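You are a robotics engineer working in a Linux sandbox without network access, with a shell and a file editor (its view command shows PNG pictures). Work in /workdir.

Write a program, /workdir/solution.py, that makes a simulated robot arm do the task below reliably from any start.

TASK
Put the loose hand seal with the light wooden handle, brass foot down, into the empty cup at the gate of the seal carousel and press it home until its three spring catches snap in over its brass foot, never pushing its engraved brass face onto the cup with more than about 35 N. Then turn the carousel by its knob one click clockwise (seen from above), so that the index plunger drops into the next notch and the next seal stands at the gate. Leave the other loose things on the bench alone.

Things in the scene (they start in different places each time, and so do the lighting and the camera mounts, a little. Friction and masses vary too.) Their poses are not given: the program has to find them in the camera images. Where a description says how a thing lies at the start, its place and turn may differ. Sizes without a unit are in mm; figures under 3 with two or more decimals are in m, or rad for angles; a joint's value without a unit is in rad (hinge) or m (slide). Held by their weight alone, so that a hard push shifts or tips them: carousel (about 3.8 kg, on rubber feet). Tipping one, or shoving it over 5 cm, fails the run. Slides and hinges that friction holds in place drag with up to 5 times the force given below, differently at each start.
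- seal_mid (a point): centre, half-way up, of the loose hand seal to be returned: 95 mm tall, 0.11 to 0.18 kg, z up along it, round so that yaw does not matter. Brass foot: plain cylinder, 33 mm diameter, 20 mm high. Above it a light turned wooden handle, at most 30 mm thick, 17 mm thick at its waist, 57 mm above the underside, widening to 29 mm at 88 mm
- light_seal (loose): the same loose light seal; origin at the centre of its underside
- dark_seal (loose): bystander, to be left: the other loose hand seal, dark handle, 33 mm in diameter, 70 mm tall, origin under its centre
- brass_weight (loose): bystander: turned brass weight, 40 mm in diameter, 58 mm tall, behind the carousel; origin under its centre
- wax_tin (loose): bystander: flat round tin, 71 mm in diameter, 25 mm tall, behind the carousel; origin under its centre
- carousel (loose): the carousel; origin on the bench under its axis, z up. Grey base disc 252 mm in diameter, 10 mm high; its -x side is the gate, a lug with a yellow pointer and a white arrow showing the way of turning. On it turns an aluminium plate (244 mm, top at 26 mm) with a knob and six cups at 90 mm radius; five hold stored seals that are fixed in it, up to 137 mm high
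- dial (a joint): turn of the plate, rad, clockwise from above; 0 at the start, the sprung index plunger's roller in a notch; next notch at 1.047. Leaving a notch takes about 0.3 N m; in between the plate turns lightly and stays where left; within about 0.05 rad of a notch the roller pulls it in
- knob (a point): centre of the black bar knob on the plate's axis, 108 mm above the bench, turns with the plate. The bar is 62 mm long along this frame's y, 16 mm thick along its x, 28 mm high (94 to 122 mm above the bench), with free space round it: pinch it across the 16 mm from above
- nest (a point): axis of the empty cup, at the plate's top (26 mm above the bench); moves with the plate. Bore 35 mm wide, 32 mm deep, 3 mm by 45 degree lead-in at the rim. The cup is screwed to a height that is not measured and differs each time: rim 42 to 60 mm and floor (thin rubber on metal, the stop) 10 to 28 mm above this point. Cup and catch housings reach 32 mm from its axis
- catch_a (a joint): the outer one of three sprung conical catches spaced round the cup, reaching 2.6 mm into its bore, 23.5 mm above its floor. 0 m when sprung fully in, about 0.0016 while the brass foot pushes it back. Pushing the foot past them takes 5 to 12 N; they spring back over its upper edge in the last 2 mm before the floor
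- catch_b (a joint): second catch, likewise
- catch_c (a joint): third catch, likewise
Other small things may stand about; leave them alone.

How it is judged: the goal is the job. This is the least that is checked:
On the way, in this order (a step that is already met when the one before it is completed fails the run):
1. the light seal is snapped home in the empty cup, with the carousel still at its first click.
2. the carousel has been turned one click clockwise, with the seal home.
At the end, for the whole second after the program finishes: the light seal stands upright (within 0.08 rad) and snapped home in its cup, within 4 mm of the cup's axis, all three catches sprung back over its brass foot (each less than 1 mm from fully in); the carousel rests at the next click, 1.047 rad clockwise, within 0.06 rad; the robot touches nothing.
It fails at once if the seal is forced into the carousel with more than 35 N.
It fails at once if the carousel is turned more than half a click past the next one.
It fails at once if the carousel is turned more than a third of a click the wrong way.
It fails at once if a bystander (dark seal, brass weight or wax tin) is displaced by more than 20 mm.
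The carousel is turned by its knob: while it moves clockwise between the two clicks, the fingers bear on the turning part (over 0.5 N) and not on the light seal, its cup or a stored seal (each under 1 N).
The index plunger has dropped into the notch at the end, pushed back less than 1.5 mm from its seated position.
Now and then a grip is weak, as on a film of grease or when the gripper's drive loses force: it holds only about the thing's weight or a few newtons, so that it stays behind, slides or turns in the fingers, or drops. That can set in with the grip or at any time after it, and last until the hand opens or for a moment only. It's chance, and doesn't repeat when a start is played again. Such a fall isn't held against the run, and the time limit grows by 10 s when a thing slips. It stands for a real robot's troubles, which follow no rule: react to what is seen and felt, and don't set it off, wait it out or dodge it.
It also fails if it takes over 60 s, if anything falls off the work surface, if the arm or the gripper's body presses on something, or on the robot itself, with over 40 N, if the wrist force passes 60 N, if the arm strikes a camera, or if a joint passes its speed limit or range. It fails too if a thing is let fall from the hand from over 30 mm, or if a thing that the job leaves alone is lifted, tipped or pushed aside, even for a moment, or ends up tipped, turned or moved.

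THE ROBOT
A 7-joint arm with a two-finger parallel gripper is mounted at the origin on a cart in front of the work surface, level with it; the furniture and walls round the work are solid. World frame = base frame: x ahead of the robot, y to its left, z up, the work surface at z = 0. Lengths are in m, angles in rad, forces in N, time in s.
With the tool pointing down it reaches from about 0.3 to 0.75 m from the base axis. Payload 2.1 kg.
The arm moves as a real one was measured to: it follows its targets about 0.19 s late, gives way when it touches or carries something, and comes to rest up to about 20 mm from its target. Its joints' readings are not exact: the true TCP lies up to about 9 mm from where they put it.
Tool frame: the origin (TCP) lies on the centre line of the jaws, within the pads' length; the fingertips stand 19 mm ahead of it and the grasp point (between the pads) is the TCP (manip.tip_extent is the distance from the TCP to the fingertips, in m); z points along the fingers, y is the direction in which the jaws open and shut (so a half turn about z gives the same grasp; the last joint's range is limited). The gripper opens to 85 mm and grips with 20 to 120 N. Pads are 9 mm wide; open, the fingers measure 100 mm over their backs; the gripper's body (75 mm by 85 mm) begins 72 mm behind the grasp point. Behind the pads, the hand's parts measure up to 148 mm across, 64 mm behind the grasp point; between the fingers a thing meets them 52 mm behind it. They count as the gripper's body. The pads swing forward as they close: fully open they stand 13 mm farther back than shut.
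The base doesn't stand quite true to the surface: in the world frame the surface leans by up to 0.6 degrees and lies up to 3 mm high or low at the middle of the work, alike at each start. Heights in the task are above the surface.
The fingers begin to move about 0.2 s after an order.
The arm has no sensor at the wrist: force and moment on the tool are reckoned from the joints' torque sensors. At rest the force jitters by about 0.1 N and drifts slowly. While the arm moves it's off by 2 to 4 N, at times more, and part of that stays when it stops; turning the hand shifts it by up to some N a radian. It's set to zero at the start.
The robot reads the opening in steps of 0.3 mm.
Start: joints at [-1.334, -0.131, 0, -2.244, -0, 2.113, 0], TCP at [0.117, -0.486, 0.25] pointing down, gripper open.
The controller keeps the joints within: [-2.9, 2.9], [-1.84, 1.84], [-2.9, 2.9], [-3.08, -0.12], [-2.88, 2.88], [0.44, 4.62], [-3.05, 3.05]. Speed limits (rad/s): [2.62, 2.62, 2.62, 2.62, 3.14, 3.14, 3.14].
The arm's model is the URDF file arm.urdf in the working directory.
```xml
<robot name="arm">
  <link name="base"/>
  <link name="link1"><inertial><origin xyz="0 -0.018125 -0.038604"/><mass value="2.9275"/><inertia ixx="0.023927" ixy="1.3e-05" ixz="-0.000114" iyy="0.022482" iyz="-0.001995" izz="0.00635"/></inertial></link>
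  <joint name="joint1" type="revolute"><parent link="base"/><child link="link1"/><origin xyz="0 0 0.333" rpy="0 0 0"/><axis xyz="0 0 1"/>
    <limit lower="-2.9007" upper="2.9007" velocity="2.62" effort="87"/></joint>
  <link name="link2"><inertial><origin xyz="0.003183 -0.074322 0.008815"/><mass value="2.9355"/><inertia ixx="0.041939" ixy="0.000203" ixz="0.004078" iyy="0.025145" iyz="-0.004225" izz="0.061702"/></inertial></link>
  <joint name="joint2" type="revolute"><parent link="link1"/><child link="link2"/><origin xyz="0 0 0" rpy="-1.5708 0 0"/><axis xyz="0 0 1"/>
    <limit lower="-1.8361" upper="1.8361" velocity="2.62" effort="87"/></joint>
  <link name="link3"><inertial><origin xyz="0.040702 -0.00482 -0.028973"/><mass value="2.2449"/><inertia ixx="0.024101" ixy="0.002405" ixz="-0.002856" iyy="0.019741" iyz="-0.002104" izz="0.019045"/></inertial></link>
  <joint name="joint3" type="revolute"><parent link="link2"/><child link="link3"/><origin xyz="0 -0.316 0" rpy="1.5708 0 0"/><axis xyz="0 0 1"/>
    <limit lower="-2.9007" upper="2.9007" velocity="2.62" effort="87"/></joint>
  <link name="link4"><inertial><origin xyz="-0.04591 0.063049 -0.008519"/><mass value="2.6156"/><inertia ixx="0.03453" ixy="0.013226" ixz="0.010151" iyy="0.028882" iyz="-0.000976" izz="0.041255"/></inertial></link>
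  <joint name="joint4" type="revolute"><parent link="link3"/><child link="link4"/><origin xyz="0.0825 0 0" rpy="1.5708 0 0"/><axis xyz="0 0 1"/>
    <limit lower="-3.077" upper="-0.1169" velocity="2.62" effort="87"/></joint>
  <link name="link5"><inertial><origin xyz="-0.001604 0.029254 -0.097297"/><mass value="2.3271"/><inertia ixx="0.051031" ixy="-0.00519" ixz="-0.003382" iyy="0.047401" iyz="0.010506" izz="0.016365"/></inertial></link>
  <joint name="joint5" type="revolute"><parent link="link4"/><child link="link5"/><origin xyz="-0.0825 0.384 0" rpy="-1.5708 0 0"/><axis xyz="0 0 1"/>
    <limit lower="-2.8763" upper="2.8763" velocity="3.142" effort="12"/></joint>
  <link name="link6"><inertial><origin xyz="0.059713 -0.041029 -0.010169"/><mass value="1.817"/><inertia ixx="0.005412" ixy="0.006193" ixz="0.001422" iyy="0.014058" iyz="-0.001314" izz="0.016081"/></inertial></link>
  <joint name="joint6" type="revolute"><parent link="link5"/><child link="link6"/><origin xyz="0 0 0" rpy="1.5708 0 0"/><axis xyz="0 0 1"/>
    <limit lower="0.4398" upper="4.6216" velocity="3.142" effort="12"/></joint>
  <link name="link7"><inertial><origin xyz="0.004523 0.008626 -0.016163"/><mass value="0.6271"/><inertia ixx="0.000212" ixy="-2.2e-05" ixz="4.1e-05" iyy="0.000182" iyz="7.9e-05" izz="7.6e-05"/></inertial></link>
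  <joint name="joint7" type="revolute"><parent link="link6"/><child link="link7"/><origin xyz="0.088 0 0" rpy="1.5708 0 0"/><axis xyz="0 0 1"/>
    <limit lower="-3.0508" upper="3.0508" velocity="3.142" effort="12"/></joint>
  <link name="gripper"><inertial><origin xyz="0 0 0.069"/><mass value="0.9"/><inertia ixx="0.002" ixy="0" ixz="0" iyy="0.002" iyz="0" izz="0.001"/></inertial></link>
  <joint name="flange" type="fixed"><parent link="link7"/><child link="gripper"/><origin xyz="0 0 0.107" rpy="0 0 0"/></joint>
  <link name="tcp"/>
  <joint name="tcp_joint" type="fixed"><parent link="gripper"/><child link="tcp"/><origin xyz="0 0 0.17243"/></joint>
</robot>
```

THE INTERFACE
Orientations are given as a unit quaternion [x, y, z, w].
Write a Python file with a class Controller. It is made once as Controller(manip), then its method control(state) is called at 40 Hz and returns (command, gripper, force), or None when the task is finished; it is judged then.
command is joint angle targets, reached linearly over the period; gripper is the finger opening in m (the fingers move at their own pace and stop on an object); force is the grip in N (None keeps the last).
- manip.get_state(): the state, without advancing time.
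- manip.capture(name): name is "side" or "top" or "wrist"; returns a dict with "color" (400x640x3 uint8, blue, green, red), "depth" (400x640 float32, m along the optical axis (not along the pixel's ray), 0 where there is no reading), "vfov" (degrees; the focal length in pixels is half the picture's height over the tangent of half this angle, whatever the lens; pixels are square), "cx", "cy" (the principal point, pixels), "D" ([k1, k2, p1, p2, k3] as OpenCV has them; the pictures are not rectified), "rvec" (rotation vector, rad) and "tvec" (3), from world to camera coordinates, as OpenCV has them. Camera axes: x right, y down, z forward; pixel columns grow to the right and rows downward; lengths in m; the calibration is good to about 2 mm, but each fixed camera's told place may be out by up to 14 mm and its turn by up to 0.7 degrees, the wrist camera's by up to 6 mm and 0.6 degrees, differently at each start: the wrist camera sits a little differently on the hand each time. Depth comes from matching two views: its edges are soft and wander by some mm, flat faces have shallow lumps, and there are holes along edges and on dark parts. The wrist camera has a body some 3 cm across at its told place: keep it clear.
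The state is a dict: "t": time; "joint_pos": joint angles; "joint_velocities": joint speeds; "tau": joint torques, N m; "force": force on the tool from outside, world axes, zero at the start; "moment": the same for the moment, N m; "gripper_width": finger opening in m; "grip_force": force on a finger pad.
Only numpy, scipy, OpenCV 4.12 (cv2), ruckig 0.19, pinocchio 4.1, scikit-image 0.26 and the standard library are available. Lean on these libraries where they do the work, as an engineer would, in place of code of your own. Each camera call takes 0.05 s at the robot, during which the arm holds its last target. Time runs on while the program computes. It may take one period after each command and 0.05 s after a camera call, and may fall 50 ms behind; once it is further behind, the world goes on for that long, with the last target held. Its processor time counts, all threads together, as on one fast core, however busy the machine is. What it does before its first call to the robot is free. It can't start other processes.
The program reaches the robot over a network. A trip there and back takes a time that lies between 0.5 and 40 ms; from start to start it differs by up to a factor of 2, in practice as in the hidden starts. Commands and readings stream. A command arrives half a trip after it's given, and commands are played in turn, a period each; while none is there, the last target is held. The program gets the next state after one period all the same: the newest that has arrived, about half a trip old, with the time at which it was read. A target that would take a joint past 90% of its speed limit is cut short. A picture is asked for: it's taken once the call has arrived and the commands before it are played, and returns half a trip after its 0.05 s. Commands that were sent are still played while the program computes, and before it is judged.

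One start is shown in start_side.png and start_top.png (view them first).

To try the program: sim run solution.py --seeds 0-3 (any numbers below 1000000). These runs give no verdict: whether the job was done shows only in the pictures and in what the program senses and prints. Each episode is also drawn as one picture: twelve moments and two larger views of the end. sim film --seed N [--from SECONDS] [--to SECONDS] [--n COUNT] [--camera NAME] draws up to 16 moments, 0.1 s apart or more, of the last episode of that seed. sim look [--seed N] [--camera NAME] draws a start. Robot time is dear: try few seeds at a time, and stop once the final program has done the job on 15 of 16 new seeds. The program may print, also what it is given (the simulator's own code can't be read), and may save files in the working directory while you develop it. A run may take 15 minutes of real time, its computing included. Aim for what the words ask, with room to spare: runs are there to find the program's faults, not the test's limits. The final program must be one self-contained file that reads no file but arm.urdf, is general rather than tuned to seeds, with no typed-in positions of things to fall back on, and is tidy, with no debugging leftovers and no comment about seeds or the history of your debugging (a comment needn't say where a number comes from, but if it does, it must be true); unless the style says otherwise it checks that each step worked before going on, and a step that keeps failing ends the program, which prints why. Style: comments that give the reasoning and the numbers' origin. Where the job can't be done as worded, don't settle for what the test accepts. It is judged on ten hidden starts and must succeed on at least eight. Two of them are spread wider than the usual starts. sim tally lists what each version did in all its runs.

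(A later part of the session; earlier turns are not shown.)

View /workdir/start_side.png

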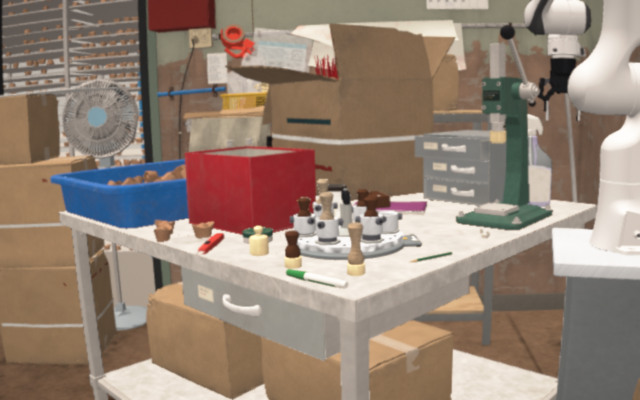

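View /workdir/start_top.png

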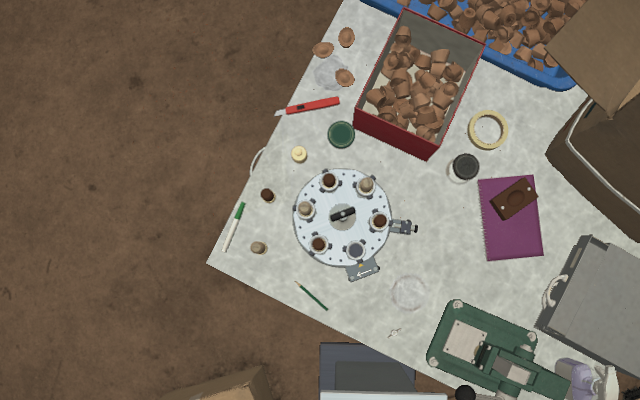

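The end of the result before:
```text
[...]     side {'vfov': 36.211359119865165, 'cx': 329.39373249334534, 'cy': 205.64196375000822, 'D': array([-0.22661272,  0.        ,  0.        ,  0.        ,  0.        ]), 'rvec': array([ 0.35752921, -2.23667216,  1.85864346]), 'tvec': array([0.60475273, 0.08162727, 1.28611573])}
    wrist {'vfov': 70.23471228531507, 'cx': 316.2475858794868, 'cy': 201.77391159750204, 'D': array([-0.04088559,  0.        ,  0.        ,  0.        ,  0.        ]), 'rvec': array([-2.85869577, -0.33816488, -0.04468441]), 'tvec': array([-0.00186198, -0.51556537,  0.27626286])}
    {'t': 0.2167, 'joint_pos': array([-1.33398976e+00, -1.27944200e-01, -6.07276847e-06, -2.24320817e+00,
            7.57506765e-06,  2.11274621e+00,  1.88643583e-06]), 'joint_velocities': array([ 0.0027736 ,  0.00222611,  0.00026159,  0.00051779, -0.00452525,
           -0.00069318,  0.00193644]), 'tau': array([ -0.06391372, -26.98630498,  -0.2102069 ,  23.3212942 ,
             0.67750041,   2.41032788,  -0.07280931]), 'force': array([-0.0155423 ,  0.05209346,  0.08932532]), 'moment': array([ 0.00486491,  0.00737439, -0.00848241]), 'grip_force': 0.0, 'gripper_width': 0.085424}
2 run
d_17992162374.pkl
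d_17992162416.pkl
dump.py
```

```bash
cd /workdir; cat > dev/util.py <<'E'
import pickle, numpy as np, cv2, glob
def Kof(c):
    f=200/np.tan(np.radians(c['vfov'])/2); return np.array([[f,0,c['cx']],[0,f,c['cy']],[0,0,1]])
def cloud(c):
    u,v=np.meshgrid(np.arange(640.),np.arange(400.))
    n=cv2.undistortPoints(np.stack([u,v],-1).reshape(-1,1,2),Kof(c),c['D']).reshape(400,640,2)
    P=np.concatenate([n,np.ones((400,640,1))],-1)*c['depth'][...,None]
    R=cv2.Rodrigues(c['rvec'])[0]
    W=(P-c['tvec'])@R
    W[c['depth']<=0]=np.nan
    return W
def campos(c): return -cv2.Rodrigues(c['rvec'])[0].T@c['tvec']
def cm(z,lo,hi):
    im=cv2.applyColorMap(np.clip(np.nan_to_num((z-lo)/(hi-lo))*255,0,255).astype(np.uint8),cv2.COLORMAP_TURBO); im[np.isnan(z)]=0; return im
E
cat > dev/a1.py <<'E'
from util import *
import pinocchio as pin
d=pickle.load(open(sorted(glob.glob('d_*'))[0],'rb'))
for n in ('top','side','wrist'): print(n,campos(d[n]))
m=pin.buildModelFromUrdf('../arm.urdf');da=m.createData();pin.framesForwardKinematics(m,da,d['state']['joint_pos'])
T=da.oMf[m.getFrameId('tcp')].homogeneous;print(T)
C=np.eye(4);C[:3,:3]=cv2.Rodrigues(d['wrist']['rvec'])[0].T;C[:3,3]=campos(d['wrist']);print(np.linalg.inv(T)@C)
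W=cloud(d['top']);
a=np.vstack([np.hstack([d['top']['color'],cm(W[...,2],-.02,.15)]),np.hstack([cm(cloud(d['wrist'])[...,2],-.02,.4),cm(cloud(d['side'])[...,2],-.02,.6)])])
cv2.imwrite('v.png',a)
cv2.imwrite('v2.png',cv2.resize(np.hstack([d['top']['color'][130:300,220:440],cm(W[...,2],-.02,.15)[130:300,220:440]]),None,fx=3.5,fy=3.5,interpolation=cv2.INTER_NEAREST))
# height map
P=np.concatenate([cloud(d[n]).reshape(-1,3) for n in ('top','side','wrist')]);P=P[np.isfinite(P[:,0])]
H=np.full((300,300),np.nan);i=((1.1-P[:,0])/.005).astype(int);j=((.6-P[:,1])/.005).astype(int);k=(i>=0)&(i<300)&(j>=0)&(j<300)
o=np.argsort(P[k,2]);H[i[k][o],j[k][o]]=P[k,2][o]
im=cv2.resize(cm(H,-.05,.7),None,fx=3,fy=3,interpolation=0)
for x in np.arange(-.4,1.1,.1): cv2.line(im,(0,int((1.1-x)*600)),(900,int((1.1-x)*600)),(90,90,90));cv2.putText(im,'%.1f'%x,(0,int((1.1-x)*600)),0,.4,(255,255,255))
for y in np.arange(-.9,.6,.1): cv2.line(im,(int((.6-y)*600),0),(int((.6-y)*600),900),(90,90,90));cv2.putText(im,'%.1f'%y,(int((.6-y)*600),890),0,.4,(255,255,255))
cv2.imwrite('v3.png',im)
np.set_printoptions(linewidth=200,precision=2,suppress=True)
G=np.nan_to_num(H,nan=0).reshape(30,10,30,10).max((1,3));print(np.round(G[6:24,6:26]*100).astype(int))
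E
cd dev; python a1.py
```

View /workdir/dev/v.png

View /workdir/dev/v2.png

View /workdir/dev/v3.png

```text
top [0.50181135 0.15817734 1.3897343 ]
side [0.17458557 1.37641544 0.31856392]
wrist [ 0.10114153 -0.4132462   0.40141033]
[[ 2.34588211e-01 -9.72094666e-01 -5.76507093e-04  1.17304310e-01]
 [-9.72091576e-01 -2.34588919e-01  2.45090698e-03 -4.86053641e-01]
 [-2.51775578e-03 -1.45361958e-05 -9.99996830e-01  2.48966106e-01]
 [ 0.00000000e+00  0.00000000e+00  0.00000000e+00  1.00000000e+00]]
[[ 1.33021049e-03  9.64578151e-01  2.63793901e-01 -7.49509131e-02]
 [-9.99999093e-01  1.22764807e-03  5.53639687e-04 -1.37028427e-03]
 [ 2.10182672e-04 -2.63794398e-01  9.64578909e-01 -1.52255979e-01]
 [ 0.00000000e+00  0.00000000e+00  0.00000000e+00  1.00000000e+00]]
[[  6   5   4   2  18  18  18  18  18   2   7   7  37  50  53  54  54   0   0   0]
 [  0   0   0   0   0   0  17  18  18   8   8   0   7  40  51  53  54  54   0   0]
 [  0   0   0   1   2   2   1   7   8   8   1   4   5   4  38  47  53  53  54   0]
 [  0   0   2  10  10  13  13   7   0   0   4   4   4   6   5  32  46  53  54  53]
 [  0   0   8  12   8  13   5   7   9   0   8   7   5   4   0  19  23  43  52  52]
 [  9   9  12  12  12  11  10  10   9   7   1   5   5   1  19  20  20  20  45  45]
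 [  9   9   7  11  11  10   9   8   4   0   5   1   3  19  20  20  20  21  20   2]
 [  7   4   3  11   8   7   7   1   0   0   9   4  18  19  20  21  21  21  20  20]
 [  0   0   0   0   0   0   0   0   1   2   2   5  19  20  21  21  21  22  20  20]
 [  0   0   0   0   0   0   1   1  35  36  41  21  26  24  21  24  26  24  25   0]
 [  0   0   0   0   0   0   1  47  48  48  46  49  50  51  25  26  37  37  22  55]
 [  0   0   0   0   0   0   0  47  46  46  38  36  55  57  50  32  29  26  22  35]
 [  0   0   0   0   0   0   0   0   1  34  34  57  57  57  49  48  47  30  30  29]
 [  0   0   0   0  37  37  37  33  33  32  32  57  57  58  59  48  43  24   6   0]
 [  0   0   0   0  42  45  42   0   0   0   0   1  53  57  59  60  61  50  17  62]
 [  0   0   0   0  52  53  52  24   8 -13   0   0   0  54  54  35  34  27  25  47]
 [  0   0   0   0  52  51  39  27   0 -58 -32 -74   0   0   0   0   0  25  19  15]
 [  0   0   0   0  52  52  39  11  10   8   9 -53 -63 -78   0   0   0   0   0  22]]
```

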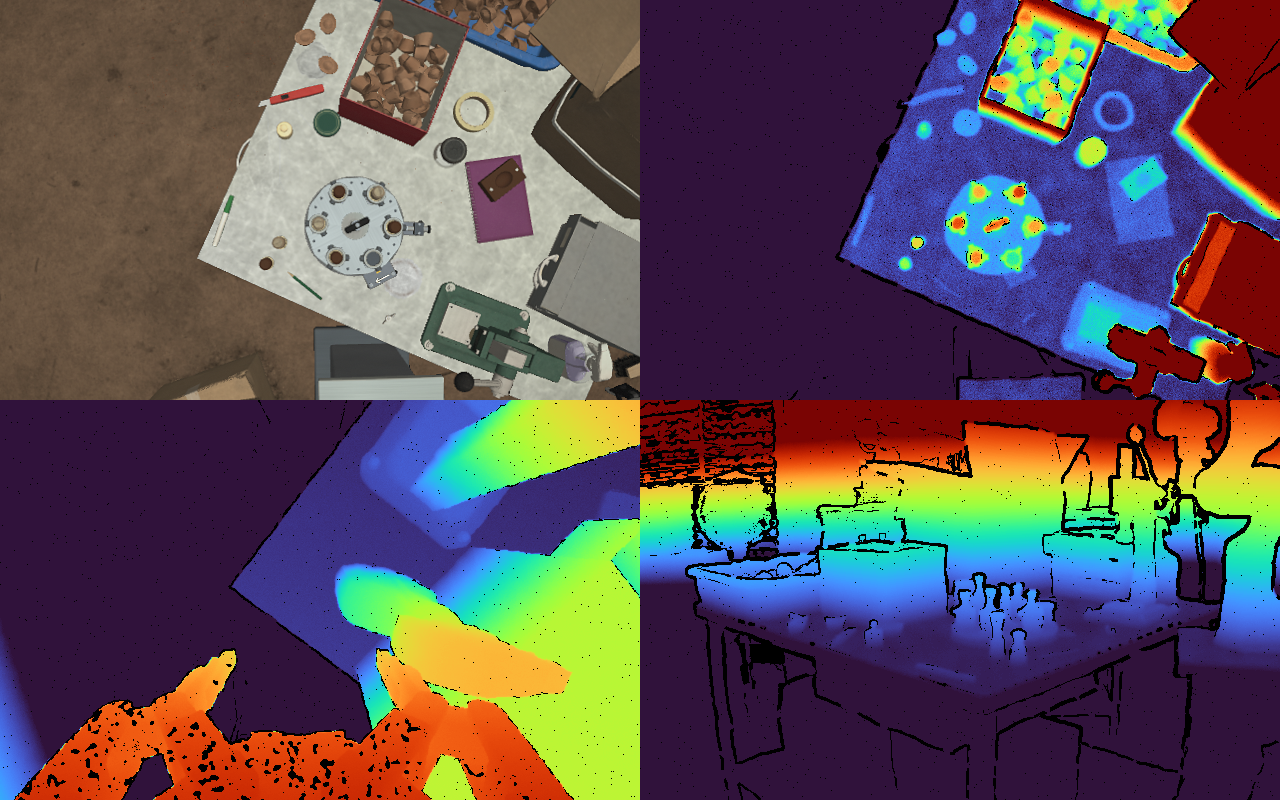

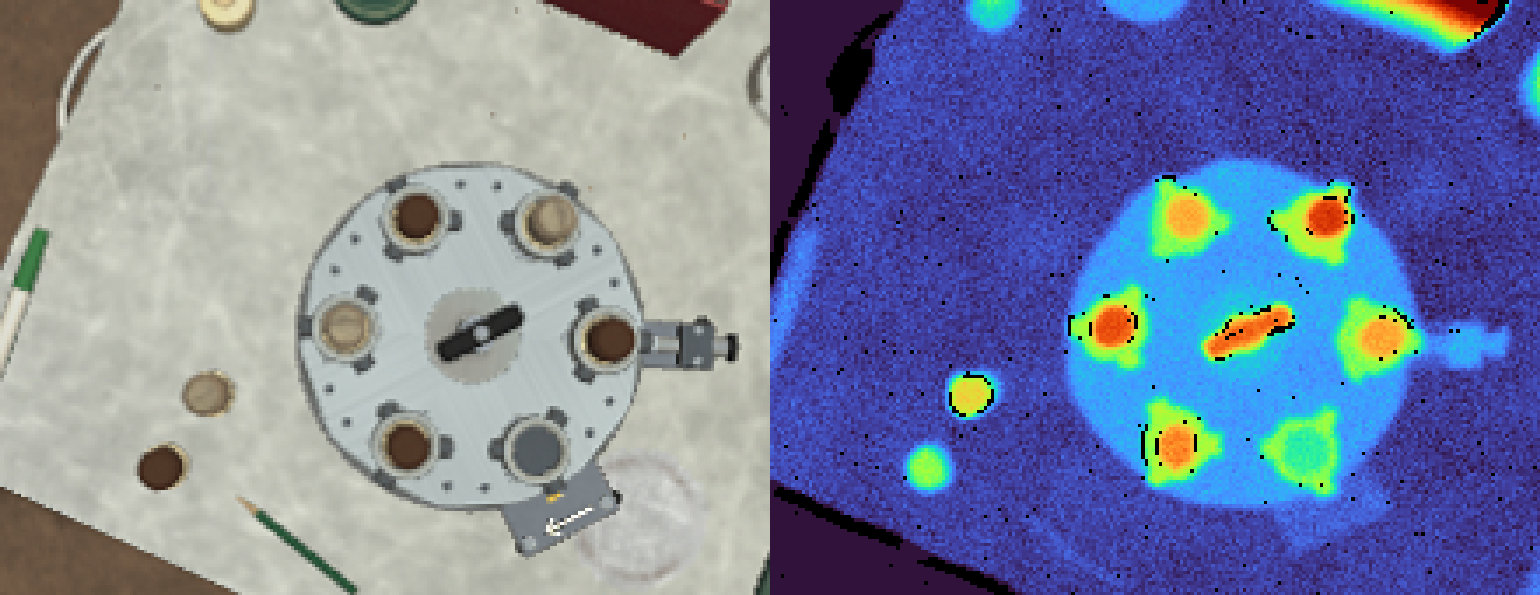

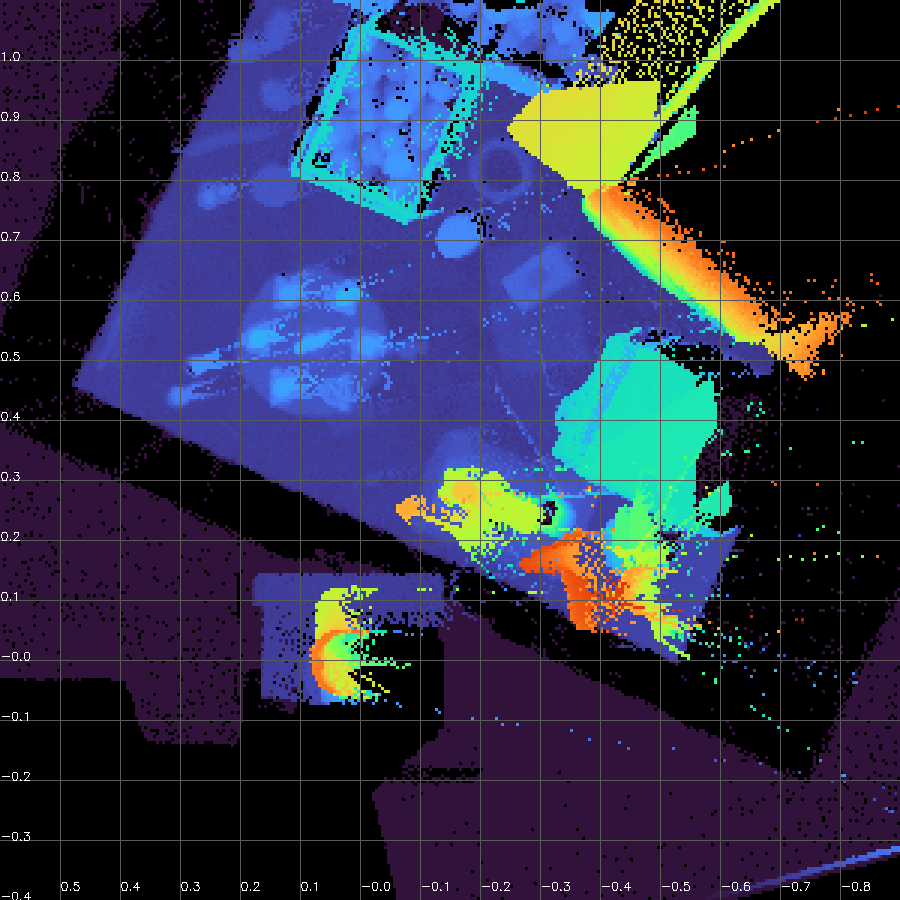

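```bash
cd /workdir/dev; cat > a2.py <<'E'
from util import *
np.set_printoptions(linewidth=220,precision=3,suppress=True)
for f in sorted(glob.glob('d_*')):
  d=pickle.load(open(f,'rb'))
  P=cloud(d['top']).reshape(-1,3);P=P[np.isfinite(P[:,0])]
  for z in (.3,.36,.4,.44,.46):
    k=(P[:,2]>z)&(P[:,0]>.15)&(P[:,0]<.45)&(P[:,1]>-.42)&(P[:,1]<.1)
    r=np.hypot(*P[k,:2].T)
    print(z,P[k].min(0),P[k].max(0),r.min(),r.max())
  k=(P[:,2]>.43)&(P[:,0]>.15)&(P[:,0]<.45)&(P[:,1]>-.1)&(P[:,1]<.1);print('ball',P[k].min(0),P[k].max(0))
cv2.imwrite('v.png',np.hstack([cv2.resize(d['side']['color'][0:300,300:600],None,fx=3,fy=3,interpolation=cv2.INTER_CUBIC),cv2.resize(d['side']['color'][170:290,320:400],None,fx=7.5,fy=7.5,interpolation=cv2.INTER_CUBIC)]))
E
python a2.py
```

View /workdir/dev/v.png

```text
0.3 [ 0.181 -0.418  0.3  ] [ 0.315 -0.062  0.51 ] 0.24147544616940841 0.45867994801006284
0.36 [ 0.189 -0.418  0.36 ] [ 0.296 -0.062  0.51 ] 0.24147544616940841 0.45867994801006284
0.4 [ 0.189 -0.418  0.4  ] [ 0.296 -0.062  0.51 ] 0.24147544616940841 0.45867994801006284
0.44 [ 0.201 -0.4    0.441] [ 0.265 -0.062  0.51 ] 0.24693125115438008 0.447320119078362
0.46 [ 0.207 -0.38   0.461] [ 0.265 -0.064  0.51 ] 0.25112289868564286 0.43358778055729197
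ball [ 0.233 -0.098  0.438] [ 0.265 -0.062  0.475]
0.3 [ 0.21  -0.326  0.3  ] [ 0.33  -0.072  0.486] 0.25117046393565884 0.4136593654526482
0.36 [ 0.227 -0.313  0.36 ] [ 0.328 -0.072  0.486] 0.2665367232835939 0.4067636476624952
0.4 [ 0.239 -0.221  0.4  ] [ 0.31  -0.072  0.486] 0.2665367232835939 0.36433176175147736
0.44 [ 0.25  -0.204  0.44 ] [ 0.309 -0.072  0.486] 0.2665367232835939 0.3593735223738762
0.46 [ 0.257 -0.104  0.46 ] [ 0.279 -0.072  0.486] 0.26971416667048664 0.2922398281674148
ball [ 0.256 -0.1    0.432] [ 0.279 -0.072  0.486]
```

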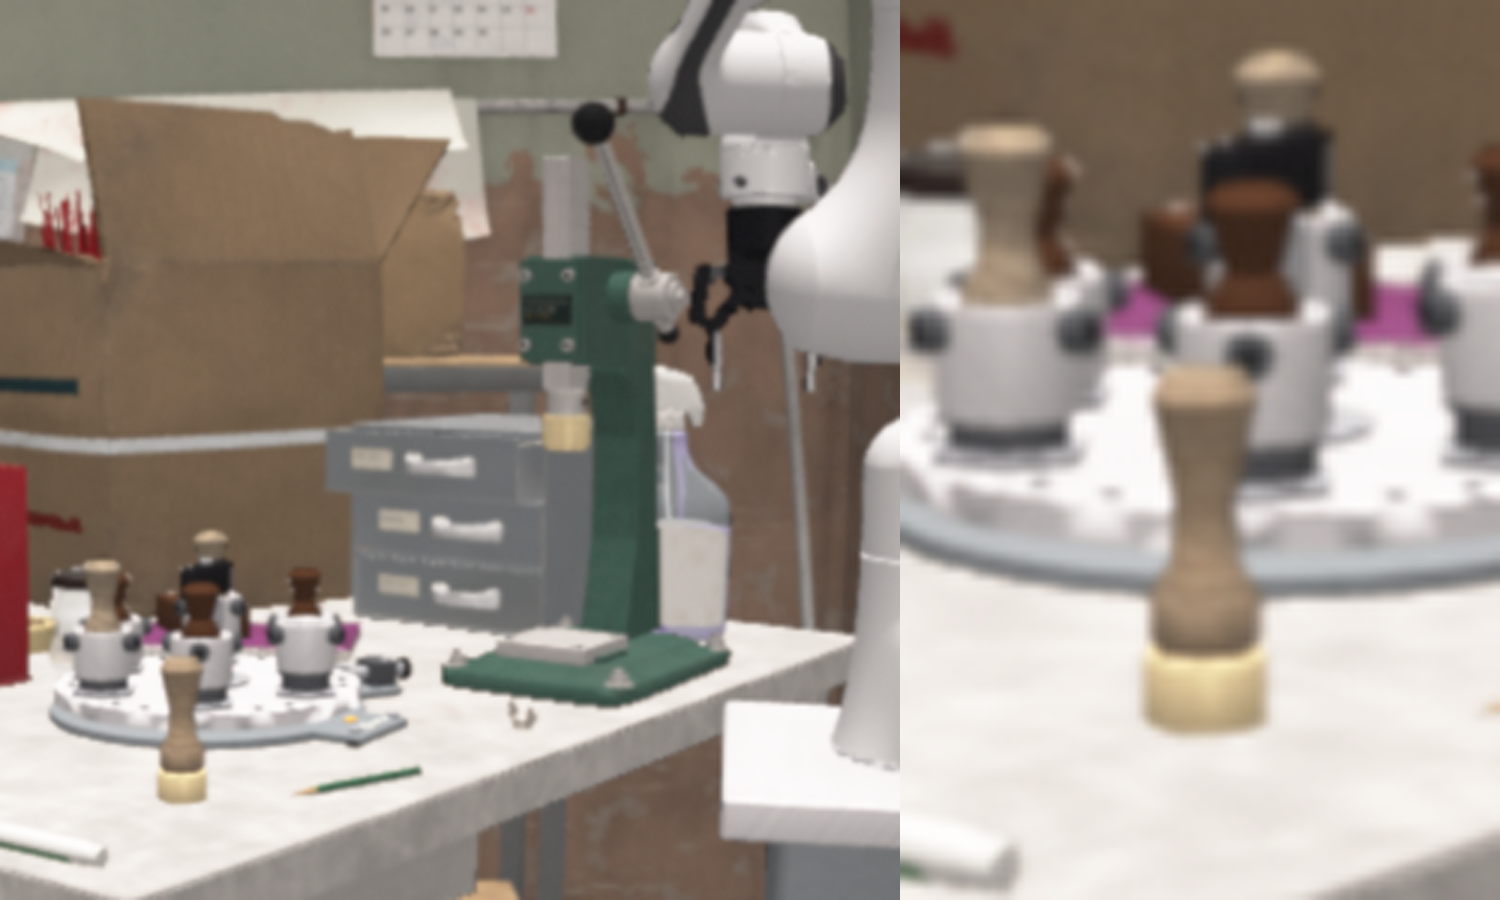

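```bash
cd /workdir; cat > dev/explore.py <<'E'
import pickle, numpy as np, os, time, cv2, pinocchio as pin
from scipy import ndimage as ndi
from scipy.spatial.transform import Rotation as Rot
DT=.025
def cloud(c):
    f=200/np.tan(np.radians(c['vfov'])/2); K=np.array([[f,0,c['cx']],[0,f,c['cy']],[0,0,1]])
    u,v=np.meshgrid(np.arange(640.),np.arange(400.))
    n=cv2.undistortPoints(np.stack([u,v],-1).reshape(-1,1,2),K,c['D']).reshape(400,640,2)
    P=np.concatenate([n,np.ones((400,640,1))],-1)*c['depth'][...,None]
    W=(P-c['tvec'])@cv2.Rodrigues(c['rvec'])[0]
    return W[c['depth']>0]
def down(yaw): return Rot.from_euler('z',yaw).as_matrix()@np.diag([1.,-1,-1])
class Controller:
    def __init__(s, m):
        s.m=m; s.mod=pin.buildModelFromUrdf('arm.urdf'); s.d=s.mod.createData(); s.f=s.mod.getFrameId('tcp')
        s.st=m.get_state(); s.q=np.array([-1.334, -0.131, 0, -2.244, -0, 2.113, 0]); s.w=.085; s.log=[]; s.caps={}; s.g=s.run(); s.tag=''
    def fk(s,q):
        pin.framesForwardKinematics(s.mod,s.d,q); T=s.d.oMf[s.f]; return T.translation.copy(),T.rotation.copy()
    def ik(s,p,R,q,q3=0):
        q=q.copy(); q[2]=q3
        for i in range(50):
            a,B=s.fk(q); e=np.r_[p-a,pin.log3(R@B.T)]
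            if np.abs(e).max()<1e-6: break
            J=pin.computeFrameJacobian(s.mod,s.d,q,s.f,pin.LOCAL_WORLD_ALIGNED); J[:,2]=0
            dq=J.T@np.linalg.solve(J@J.T+1e-5*np.eye(6),e); q+=dq*min(1,.3/np.abs(dq).max())
        return q
    def mj(s,q,T):
        q0=s.q.copy(); n=int(T/DT)
        for i in range(1,n+1):
            u=i/n; s.q=q0+(q-q0)*u**3*(10-15*u+6*u*u); yield
    def ml(s,p,R,T,lin=False):
        p0,R0=s.fk(s.q); n=int(T/DT); w=pin.log3(R@R0.T)
        for i in range(1,n+1):
            u=i/n; u=u if lin else u**3*(10-15*u+6*u*u); s.q=s.ik(p0+(p-p0)*u,pin.exp3(w*u)@R0,s.q); yield
    def wait(s,T):
        for i in range(int(T/DT)): yield
    def cap(s,name,cam='wrist'):
        c=s.m.capture(cam); c['state']=s.m.get_state(); s.caps[name]=c
        a,B=s.fk(s.st['joint_pos']); p,R=s.fk(s.q)
        print(name,'t %.1f'%s.st['t'],'err mm',np.round((a-p)*1e3,1),'rot',np.round(pin.log3(B@R.T),3),'dq',np.round((s.st['joint_pos']-s.q)*1e3,1),'F',np.round(s.st['force'],1))
    def run(s):
        s.cap('top','top')
        p,R=s.fk(s.q)
        yield from s.ml(np.r_[p[:2],.47],R,1.5)
        q=s.ik(np.array([.5,.12,.47]),down(.2),np.array([.2,-.1,0,-1.8,0,1.7,0]))
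        yield from s.mj(q,2.2)
        yield from s.ml(np.array([.5,.15,.28]),down(0),1.3)
        yield from s.wait(1); s.cap('over'); s.cap('side','side')
        c=np.array([.45,.04,.2])
        yield from s.ml(np.array([.5,.28,.18]),down(0),1.3)
        yield from s.wait(1); s.cap('seal')
        yield from s.ml(c+[0,.03,0],down(0),1.5)
        yield from s.wait(1); s.cap('cup'); s.cap('side2','side')
        s.w=.029
        yield from s.wait(1.5); s.cap('cup_closed')
        yield from s.ml(np.array([.53,.08,.2]),down(1.3),1.5)
        yield from s.wait(1); s.cap('knob');s.cap('side3','side')
        yield from s.ml(np.array([.5,.12,.22]),down(0),1.5)
        yield from s.wait(1); s.cap('c')
        for ax in range(3):
            for d in (.03,-.03):
                p,R=s.fk(s.q); p[ax]+=d
                yield from s.ml(p,R,2,True); yield from s.wait(.7); s.cap('r%d%+.2f'%(ax,d))
    def control(s,st):
        s.st=st
        try: next(s.g)
        except StopIteration:
            pickle.dump((s.caps,s.log),open('/workdir/dev/e.pkl','wb')); return None
        s.log.append((st,s.q.copy()))
        return s.q,s.w,40
E
sim run dev/explore.py --seeds 1
```

```text
seed 1: ran (35.95 s)
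  peaks (forces smoothed over 0.04 s; joint_speed as a share of its limit): {'wrist_N': 1.57, 'joint_speed': 0.53}
  printed:
    top t 0.0 err mm [-0.   0.  -1.2] rot [0.002 0.001 0.   ] dq [ 0.   3.1  0.   0.8  0.  -0.3 -0. ] F [0. 0. 0.]
    over t 6.1 err mm [-1.  -2.1 -3.1] rot [-0.007  0.02   0.02 ] dq [-14.7  13.8  11.6  12.4   0.  -19.6 -22.9] F [1.7 5.4 1.8]
    side t 6.1 err mm [-1.  -2.1 -3.1] rot [-0.007  0.02   0.02 ] dq [-14.7  13.8  11.6  12.4   0.  -19.6 -22.9] F [1.7 5.4 1.8]
    seal t 8.5 err mm [-5.9 -4.1 -3.2] rot [-0.005  0.012  0.019] dq [-11.1  -6.5   9.6 -14.9   0.   -5.  -20.7] F [1.  4.4 0.6]
    cup t 11.1 err mm [ 0.6  0.7 -3.1] rot [-0.003  0.024 -0.015] dq [  8.2  23.7  -7.3  22.1   0.  -22.5  16.1] F [ 2.7  4.5 -0. ]
    side2 t 11.1 err mm [ 0.6  0.7 -3.1] rot [-0.003  0.024 -0.015] dq [  8.2  23.7  -7.3  22.1   0.  -22.5  16.1] F [ 2.7  4.5 -0. ]
    cup_closed t 12.8 err mm [ 0.6  0.7 -3.1] rot [-0.003  0.024 -0.015] dq [  8.2  23.7  -7.3  22.1   0.  -22.4  16.1] F [2.5 4.3 0. ]
    knob t 15.3 err mm [-4.1  0.8 -4.6] rot [ 0.001 -0.006 -0.014] dq [ 10.   -8.8  -7.3 -25.6   0.   22.9  17. ] F [-3.1  7.3 -0.4]
    side3 t 15.3 err mm [-4.1  0.8 -4.6] rot [ 0.001 -0.006 -0.014] dq [ 10.   -8.8  -7.3 -25.6   0.   22.9  17. ] F [-3.1  7.3 -0.4]
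    c t 18.0 err mm [ 9.7 -0.7 -6.3] rot [ 0.002 -0.009  0.019] dq [ -3.6  28.5  -2.   14.2   0.   23.1 -24.4] F [1.  5.1 0.3]
    r0+0.03 t 20.8 err mm [-1.8  1.1 -4.3] rot [ 0.004 -0.018  0.014] dq [  4.8 -11.7  -2.  -31.1   0.   37.5 -11.6] F [ 0.3  3.5 -0.4]
    r0-0.03 t 23.5 err mm [ 8.6 -1.8 -6. ] rot [ 0.    -0.002  0.017] dq [ -5.3  28.7  -2.   17.2   0.   13.6 -24.4] F [1.8 5.3 0.9]
    r1+0.03 t 26.3 err mm [ 1.1 -3.3 -6. ] rot [ 0.001 -0.002  0.018] dq [ -4.7   6.3  -2.   -9.5   0.   17.8 -25. ] F [2.2 5.5 0.2]
    r1-0.03 t 29.0 err mm [ 7.1  4.4 -6. ] rot [ 0.001 -0.002 -0.013] dq [ 7.  28.7 -2.  17.1  0.  13.6 18.4] F [ 2.5  5.4 -0.7]
    r2+0.03 t 31.8 err mm [ 3.   3.4 -9.2] rot [ 0.003 -0.011 -0.013] dq [  7.   11.9  -2.  -14.    0.   37.6  18.4] F [ 1.9  5.  -1.2]
    r2-0.03 t 34.6 err mm [-3.4  1.8  0.6] rot [-0.004  0.017 -0.013] dq [  7.    3.1  -2.    9.3   0.  -23.3  18.4] F [1.1 4.3 0.3]
seed 1 drawn, picture: /workdir/pics/film_3_1.png
1 run
```

```bash
cd /workdir/dev; cat > a3.py <<'E'
from util import *
caps,log=pickle.load(open('e.pkl','rb'))
cv2.imwrite('v.png',np.vstack([np.hstack([caps[n]['color'],cm(cloud(caps[n])[...,2],-.01,.22)]) for n in ('over','seal','cup','cup_closed')]))
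cv2.imwrite('v2.png',np.vstack([np.hstack([caps['knob']['color'],cm(cloud(caps['knob'])[...,2],-.01,.22)]),np.hstack([caps['side2']['color'],caps['side3']['color']])]))
def plot(t,Ys,fn,h=130,w=1500):
    ims=[]
    for name,ys in Ys:
        im=np.full((h,w,3),255,np.uint8);lo=min(y.min() for y in ys);hi=max(y.max() for y in ys)+1e-9
        for tt in np.arange(np.ceil(t[0]),t[-1]): x=int((tt-t[0])/(t[-1]-t[0])*w);cv2.line(im,(x,0),(x,h),(220,220,220));cv2.putText(im,'%d'%tt,(x,h-3),0,.3,(0,0,0))
        for y,c in zip(ys,[(255,0,0),(0,150,0),(0,0,255),(0,0,0)]):
            cv2.polylines(im,[np.c_[(t-t[0])/(t[-1]-t[0])*w,h-3-(y-lo)/(hi-lo)*(h-6)].astype(np.int32)],False,c)
        cv2.putText(im,'%s %.4f..%.4f'%(name,lo,hi),(3,12),0,.45,(0,0,0));im[-1]=0;ims.append(im)
    cv2.imwrite(fn,np.vstack(ims))
t=np.array([l[0]['t'] for l in log]);q=np.array([l[0]['joint_pos'] for l in log]);c=np.array([l[1] for l in log]);F=np.array([l[0]['force'] for l in log])
k=t>17
plot(t[k],[('q%d'%(j+1),[c[k,j],q[k,j]]) for j in range(7)]+[('F',list(F[k].T))],'v3.png')
E
python a3.py; sed -n '/^def plot/,/imwrite(fn/p' a3.py >> util.py
```

View /workdir/dev/v.png

View /workdir/dev/v2.png

View /workdir/dev/v3.png

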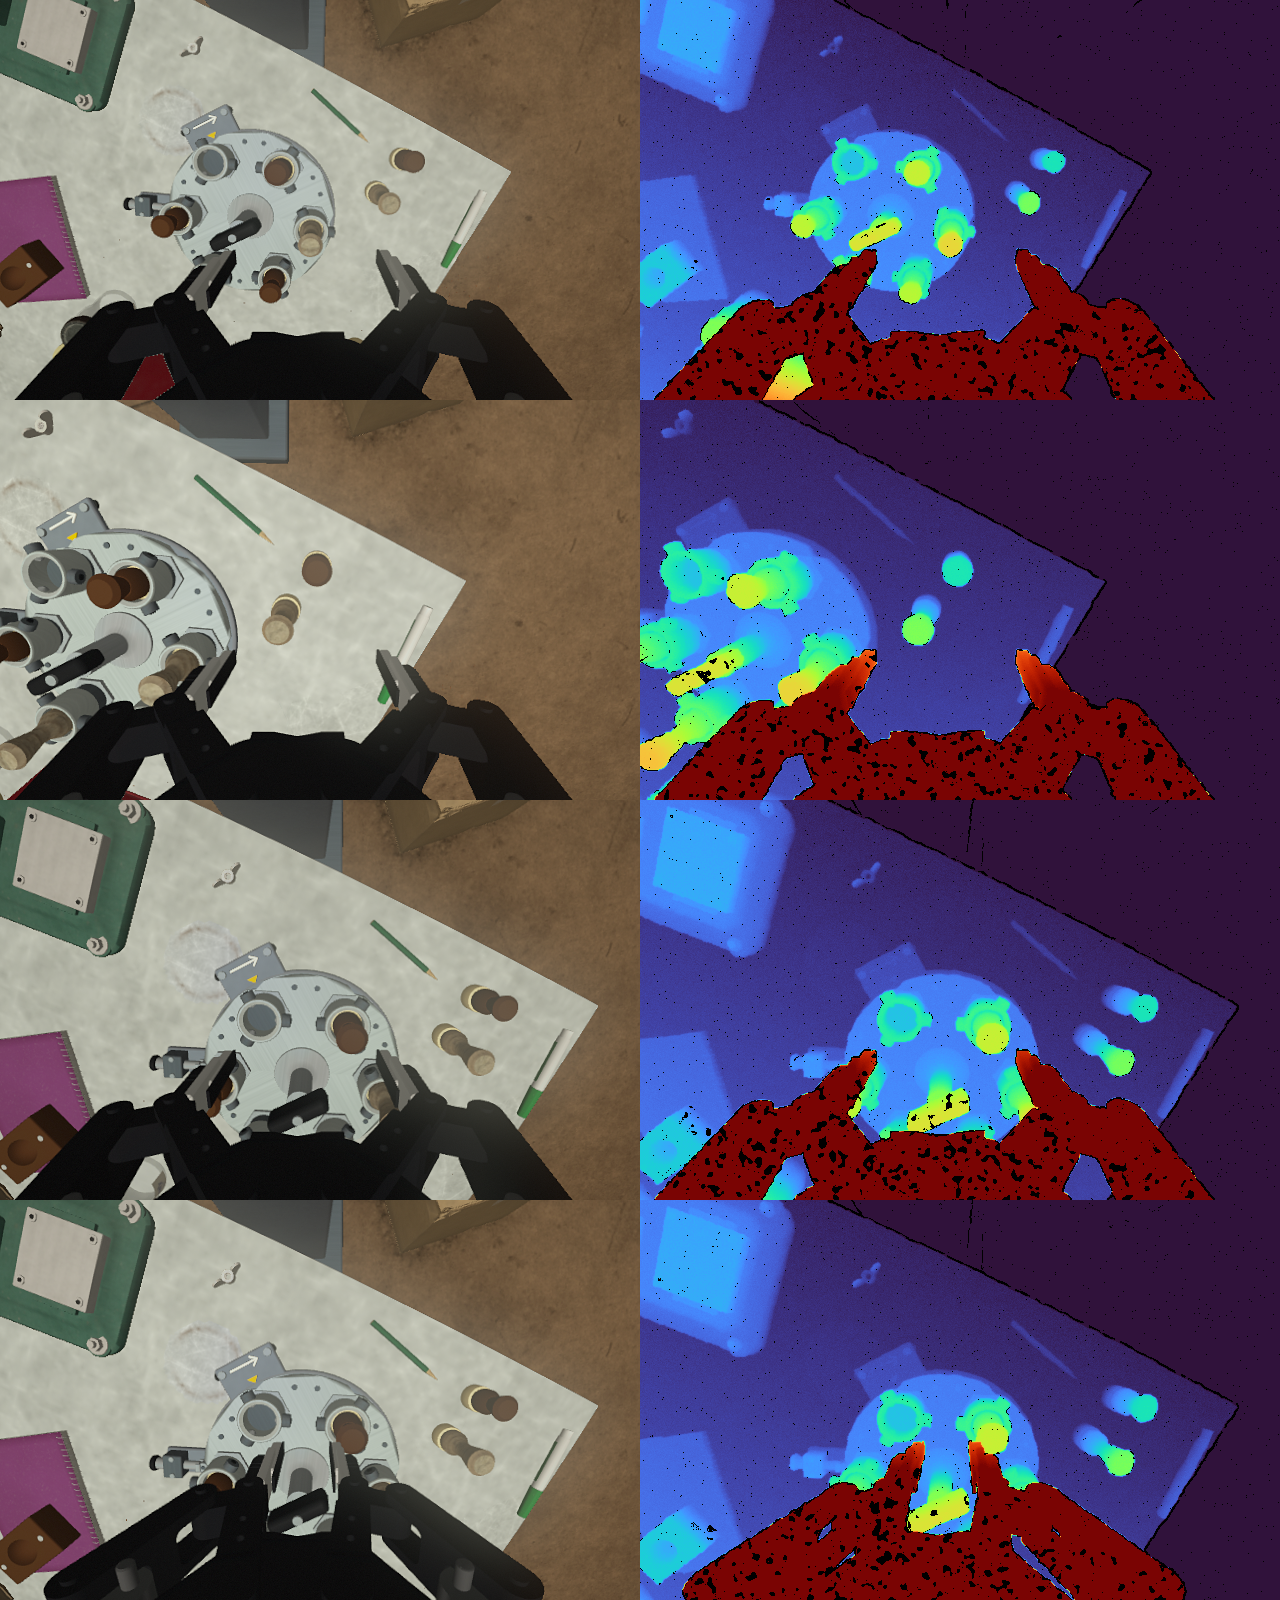

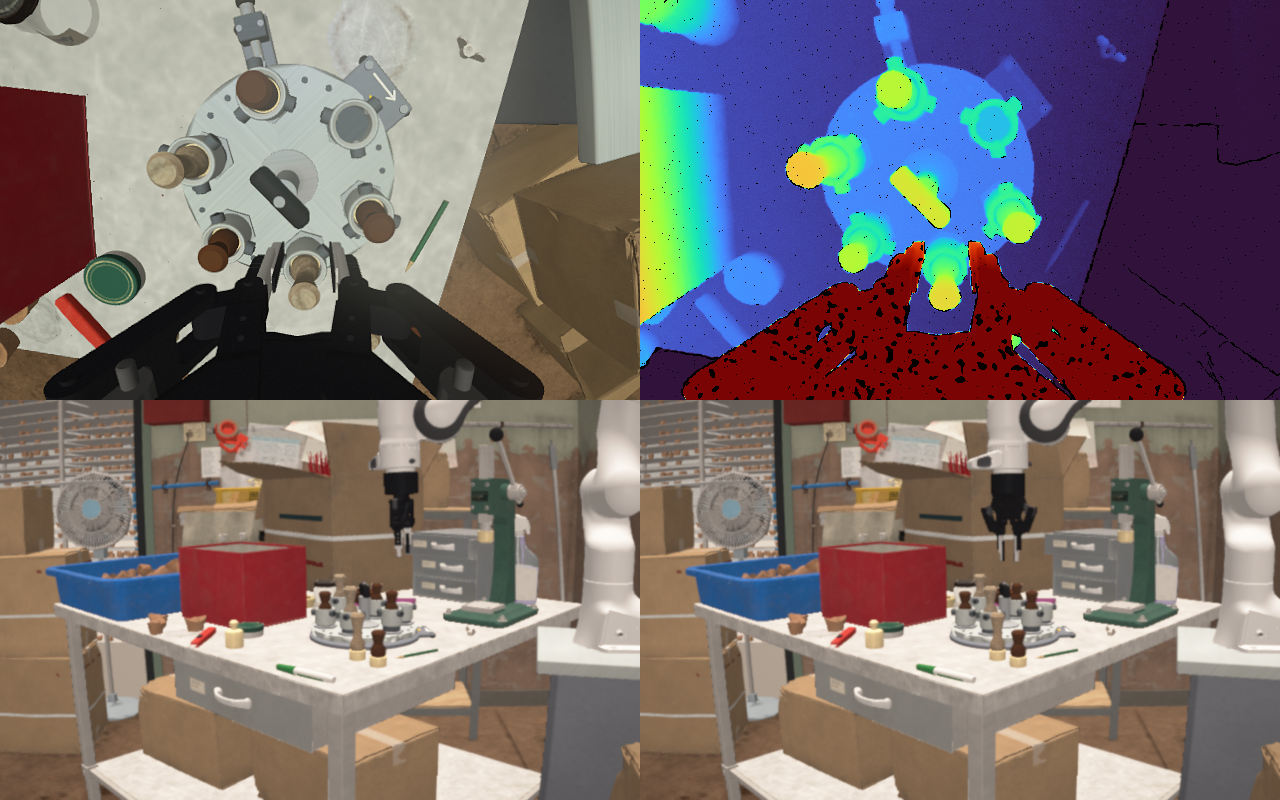

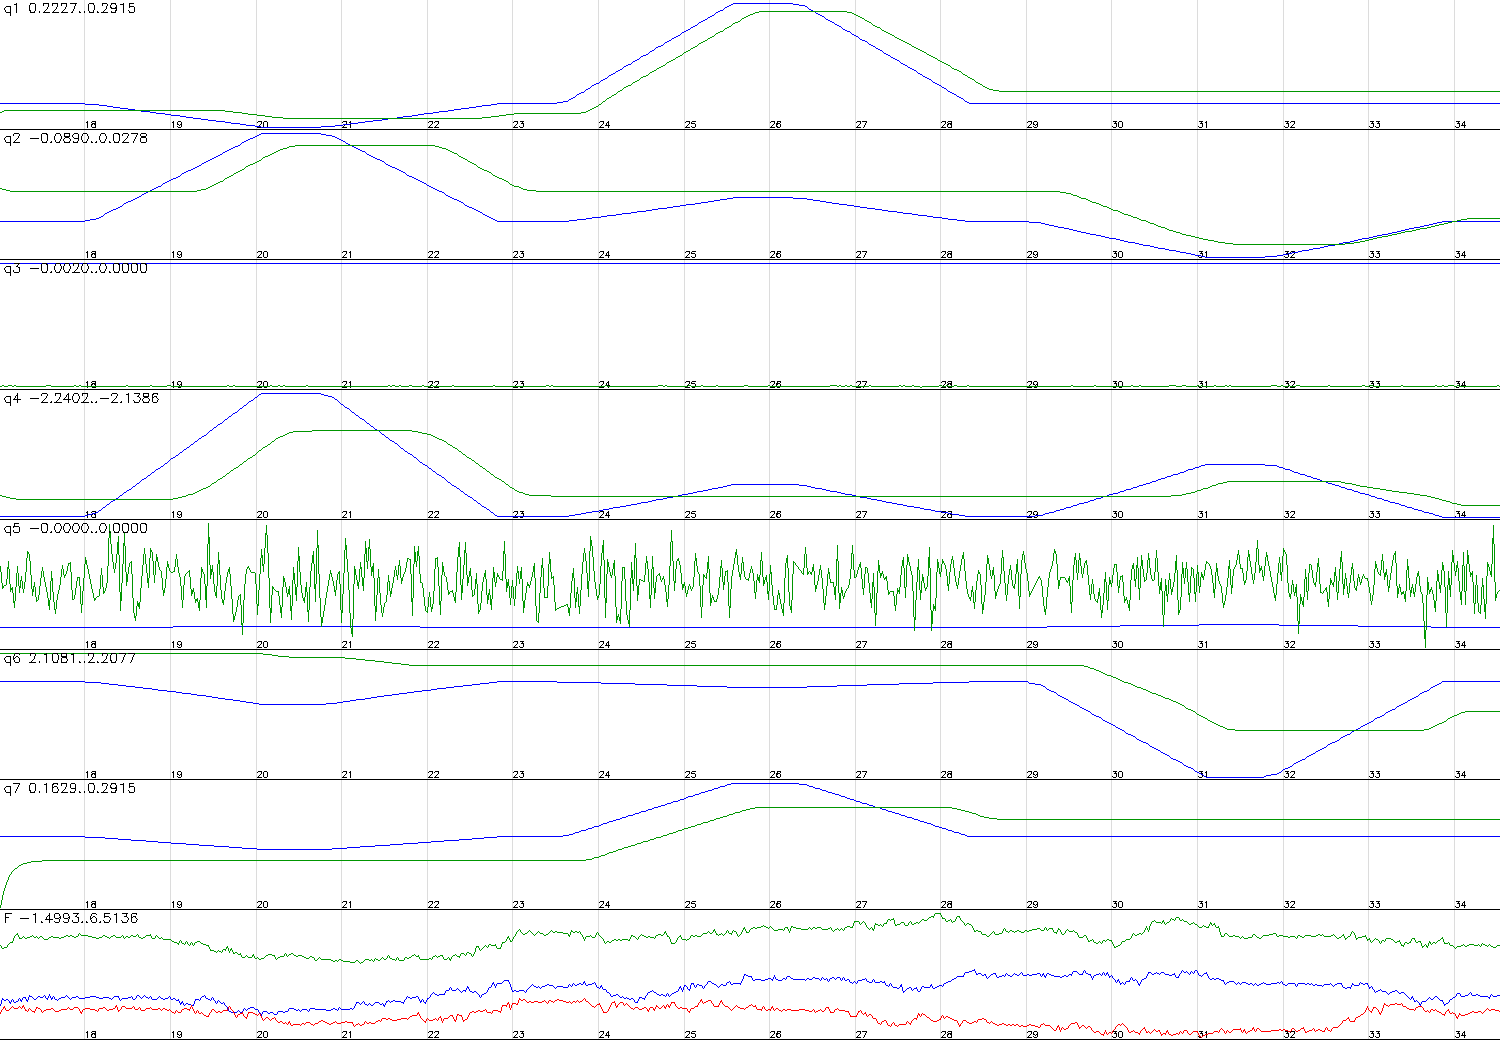

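```bash
cd /workdir/dev; cat > a4.py <<'E'
from util import *
import pinocchio as pin
from scipy.signal import savgol_filter as sg
np.set_printoptions(linewidth=220,precision=3,suppress=True)
caps,log=pickle.load(open('e.pkl','rb'))
t=np.array([l[0]['t'] for l in log]);q=np.array([l[0]['joint_pos'] for l in log]);c=np.array([l[1] for l in log]);tau=np.array([l[0]['tau'] for l in log])
v=np.array([l[0]['joint_velocities'] for l in log])
print(np.unique(np.round(np.diff(t),3),return_counts=True))
m=pin.buildModelFromUrdf('../arm.urdf');d=m.createData();f=m.getFrameId('tcp')
v=np.gradient(q,t,axis=0);a=sg(np.gradient(v,t,axis=0),5,2,axis=0)
J=np.array([pin.computeFrameJacobian(m,d,x,f,pin.LOCAL_WORLD_ALIGNED).copy() for x in q])
Jf=np.array([pin.computeFrameJacobian(m,d,x,m.getFrameId('gripper'),pin.LOCAL_WORLD_ALIGNED).copy() for x in q])
G=np.array([pin.computeGeneralizedGravity(m,d,x).copy() for x in q]);I=np.array([pin.rnea(m,d,*x).copy() for x in zip(q,v,a)])-G
Kq=np.array([40,30,50,25,35,25,10.]);Dq=np.array([4,6,5,5,3,2,1.])
for nm,JJ in (('tcp',J),('fl',Jf)):
 for dl in (.025,.04,.06,.08):
  e=np.array([np.interp(t-dl,t,c[:,j]) for j in range(7)]).T-q
  A=lambda s,x:np.einsum('nij,nik,nk->nj',JJ[:,s],JJ[:,s],x)
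  rows=[];rhs=[]
  for j in (0,1,2,3,5,6):
    k=np.abs(v[:,j])>.01
    X=np.zeros((k.sum(),4+21))
    X[:,0]=A(slice(0,3),e)[k,j];X[:,1]=A(slice(3,6),e)[k,j];X[:,2]=-A(slice(0,3),v)[k,j];X[:,3]=-A(slice(3,6),v)[k,j]
    X[:,4+j]=-v[k,j];X[:,11+j]=-np.sign(v[k,j]);X[:,18+j]=1
    rows.append(X);rhs.append(I[k,j]-Kq[j]*e[k,j])
  X=np.vstack(rows);y=np.concatenate(rhs);s=np.linalg.lstsq(X,y,rcond=None)[0]
  print(nm,dl,np.std(X@s-y).round(3),s[:4],s[4:11],s[11:18],s[18:])
k=t>17
plot(t[k],[('r%d'%(j+1),[(tau-G)[k,j]]) for j in range(7)],'v3.png')
E
python a4.py
```

```text
(array([0.025, 0.092, 0.108, 0.183]), array([1321,    1,    8,    3]))
tcp 0.025 0.35 [123.207  -4.229  18.243  -0.601] [ 9.105  6.954 -2.134  7.219 -0.     4.366  1.794] [0.65  0.675 0.753 0.728 0.    0.748 0.163] [-0.088  0.46  -0.212 -0.36   0.     0.117 -0.025]
tcp 0.04 0.317 [146.305  -3.169  20.97   -0.352] [ 8.478  6.634 -0.509  6.918 -0.     3.993  1.676] [ 0.663  0.69   0.716  0.759 -0.     0.785  0.177] [-0.084  0.522 -0.195 -0.398  0.     0.103 -0.028]
tcp 0.06 0.275 [181.885  -1.269  24.416   0.017] [7.622 6.22  0.669 6.519 0.    3.472 1.52 ] [0.679 0.712 0.669 0.805 0.    0.846 0.203] [-0.078  0.614 -0.165 -0.455  0.     0.085 -0.032]
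tcp 0.08 0.241 [222.527   1.178  27.282   0.398] [6.741 5.821 0.455 6.123 0.    2.926 1.365] [0.693 0.736 0.627 0.855 0.    0.918 0.237] [-0.069  0.716 -0.126 -0.519  0.     0.066 -0.037]
fl 0.025 0.343 [125.254  -3.586  17.894  -0.437] [9.238 7.629 1.134 7.248 0.    4.569 1.761] [0.655 0.756 0.83  0.699 0.    0.592 0.18 ] [-0.084  0.485 -0.316 -0.358  0.     0.152 -0.028]
fl 0.04 0.305 [149.319  -2.107  20.626  -0.11 ] [ 8.639  7.405  3.348  6.96  -0.     4.224  1.637] [0.665 0.786 0.8   0.724 0.    0.61  0.203] [-0.08   0.554 -0.308 -0.398  0.     0.138 -0.031]
fl 0.06 0.253 [187.422   0.658  24.198   0.4  ] [ 7.826  7.155  5.56   6.586 -0.     3.743  1.472] [0.677 0.833 0.762 0.76  0.    0.645 0.246] [-0.071  0.661 -0.291 -0.462  0.     0.117 -0.037]
fl 0.08 0.198 [233.231   4.394  27.428   0.958] [6.997 6.965 6.664 6.222 0.    3.23  1.307] [ 0.685  0.887  0.732  0.8   -0.     0.693  0.302] [-0.057  0.787 -0.268 -0.538  0.     0.092 -0.046]
```

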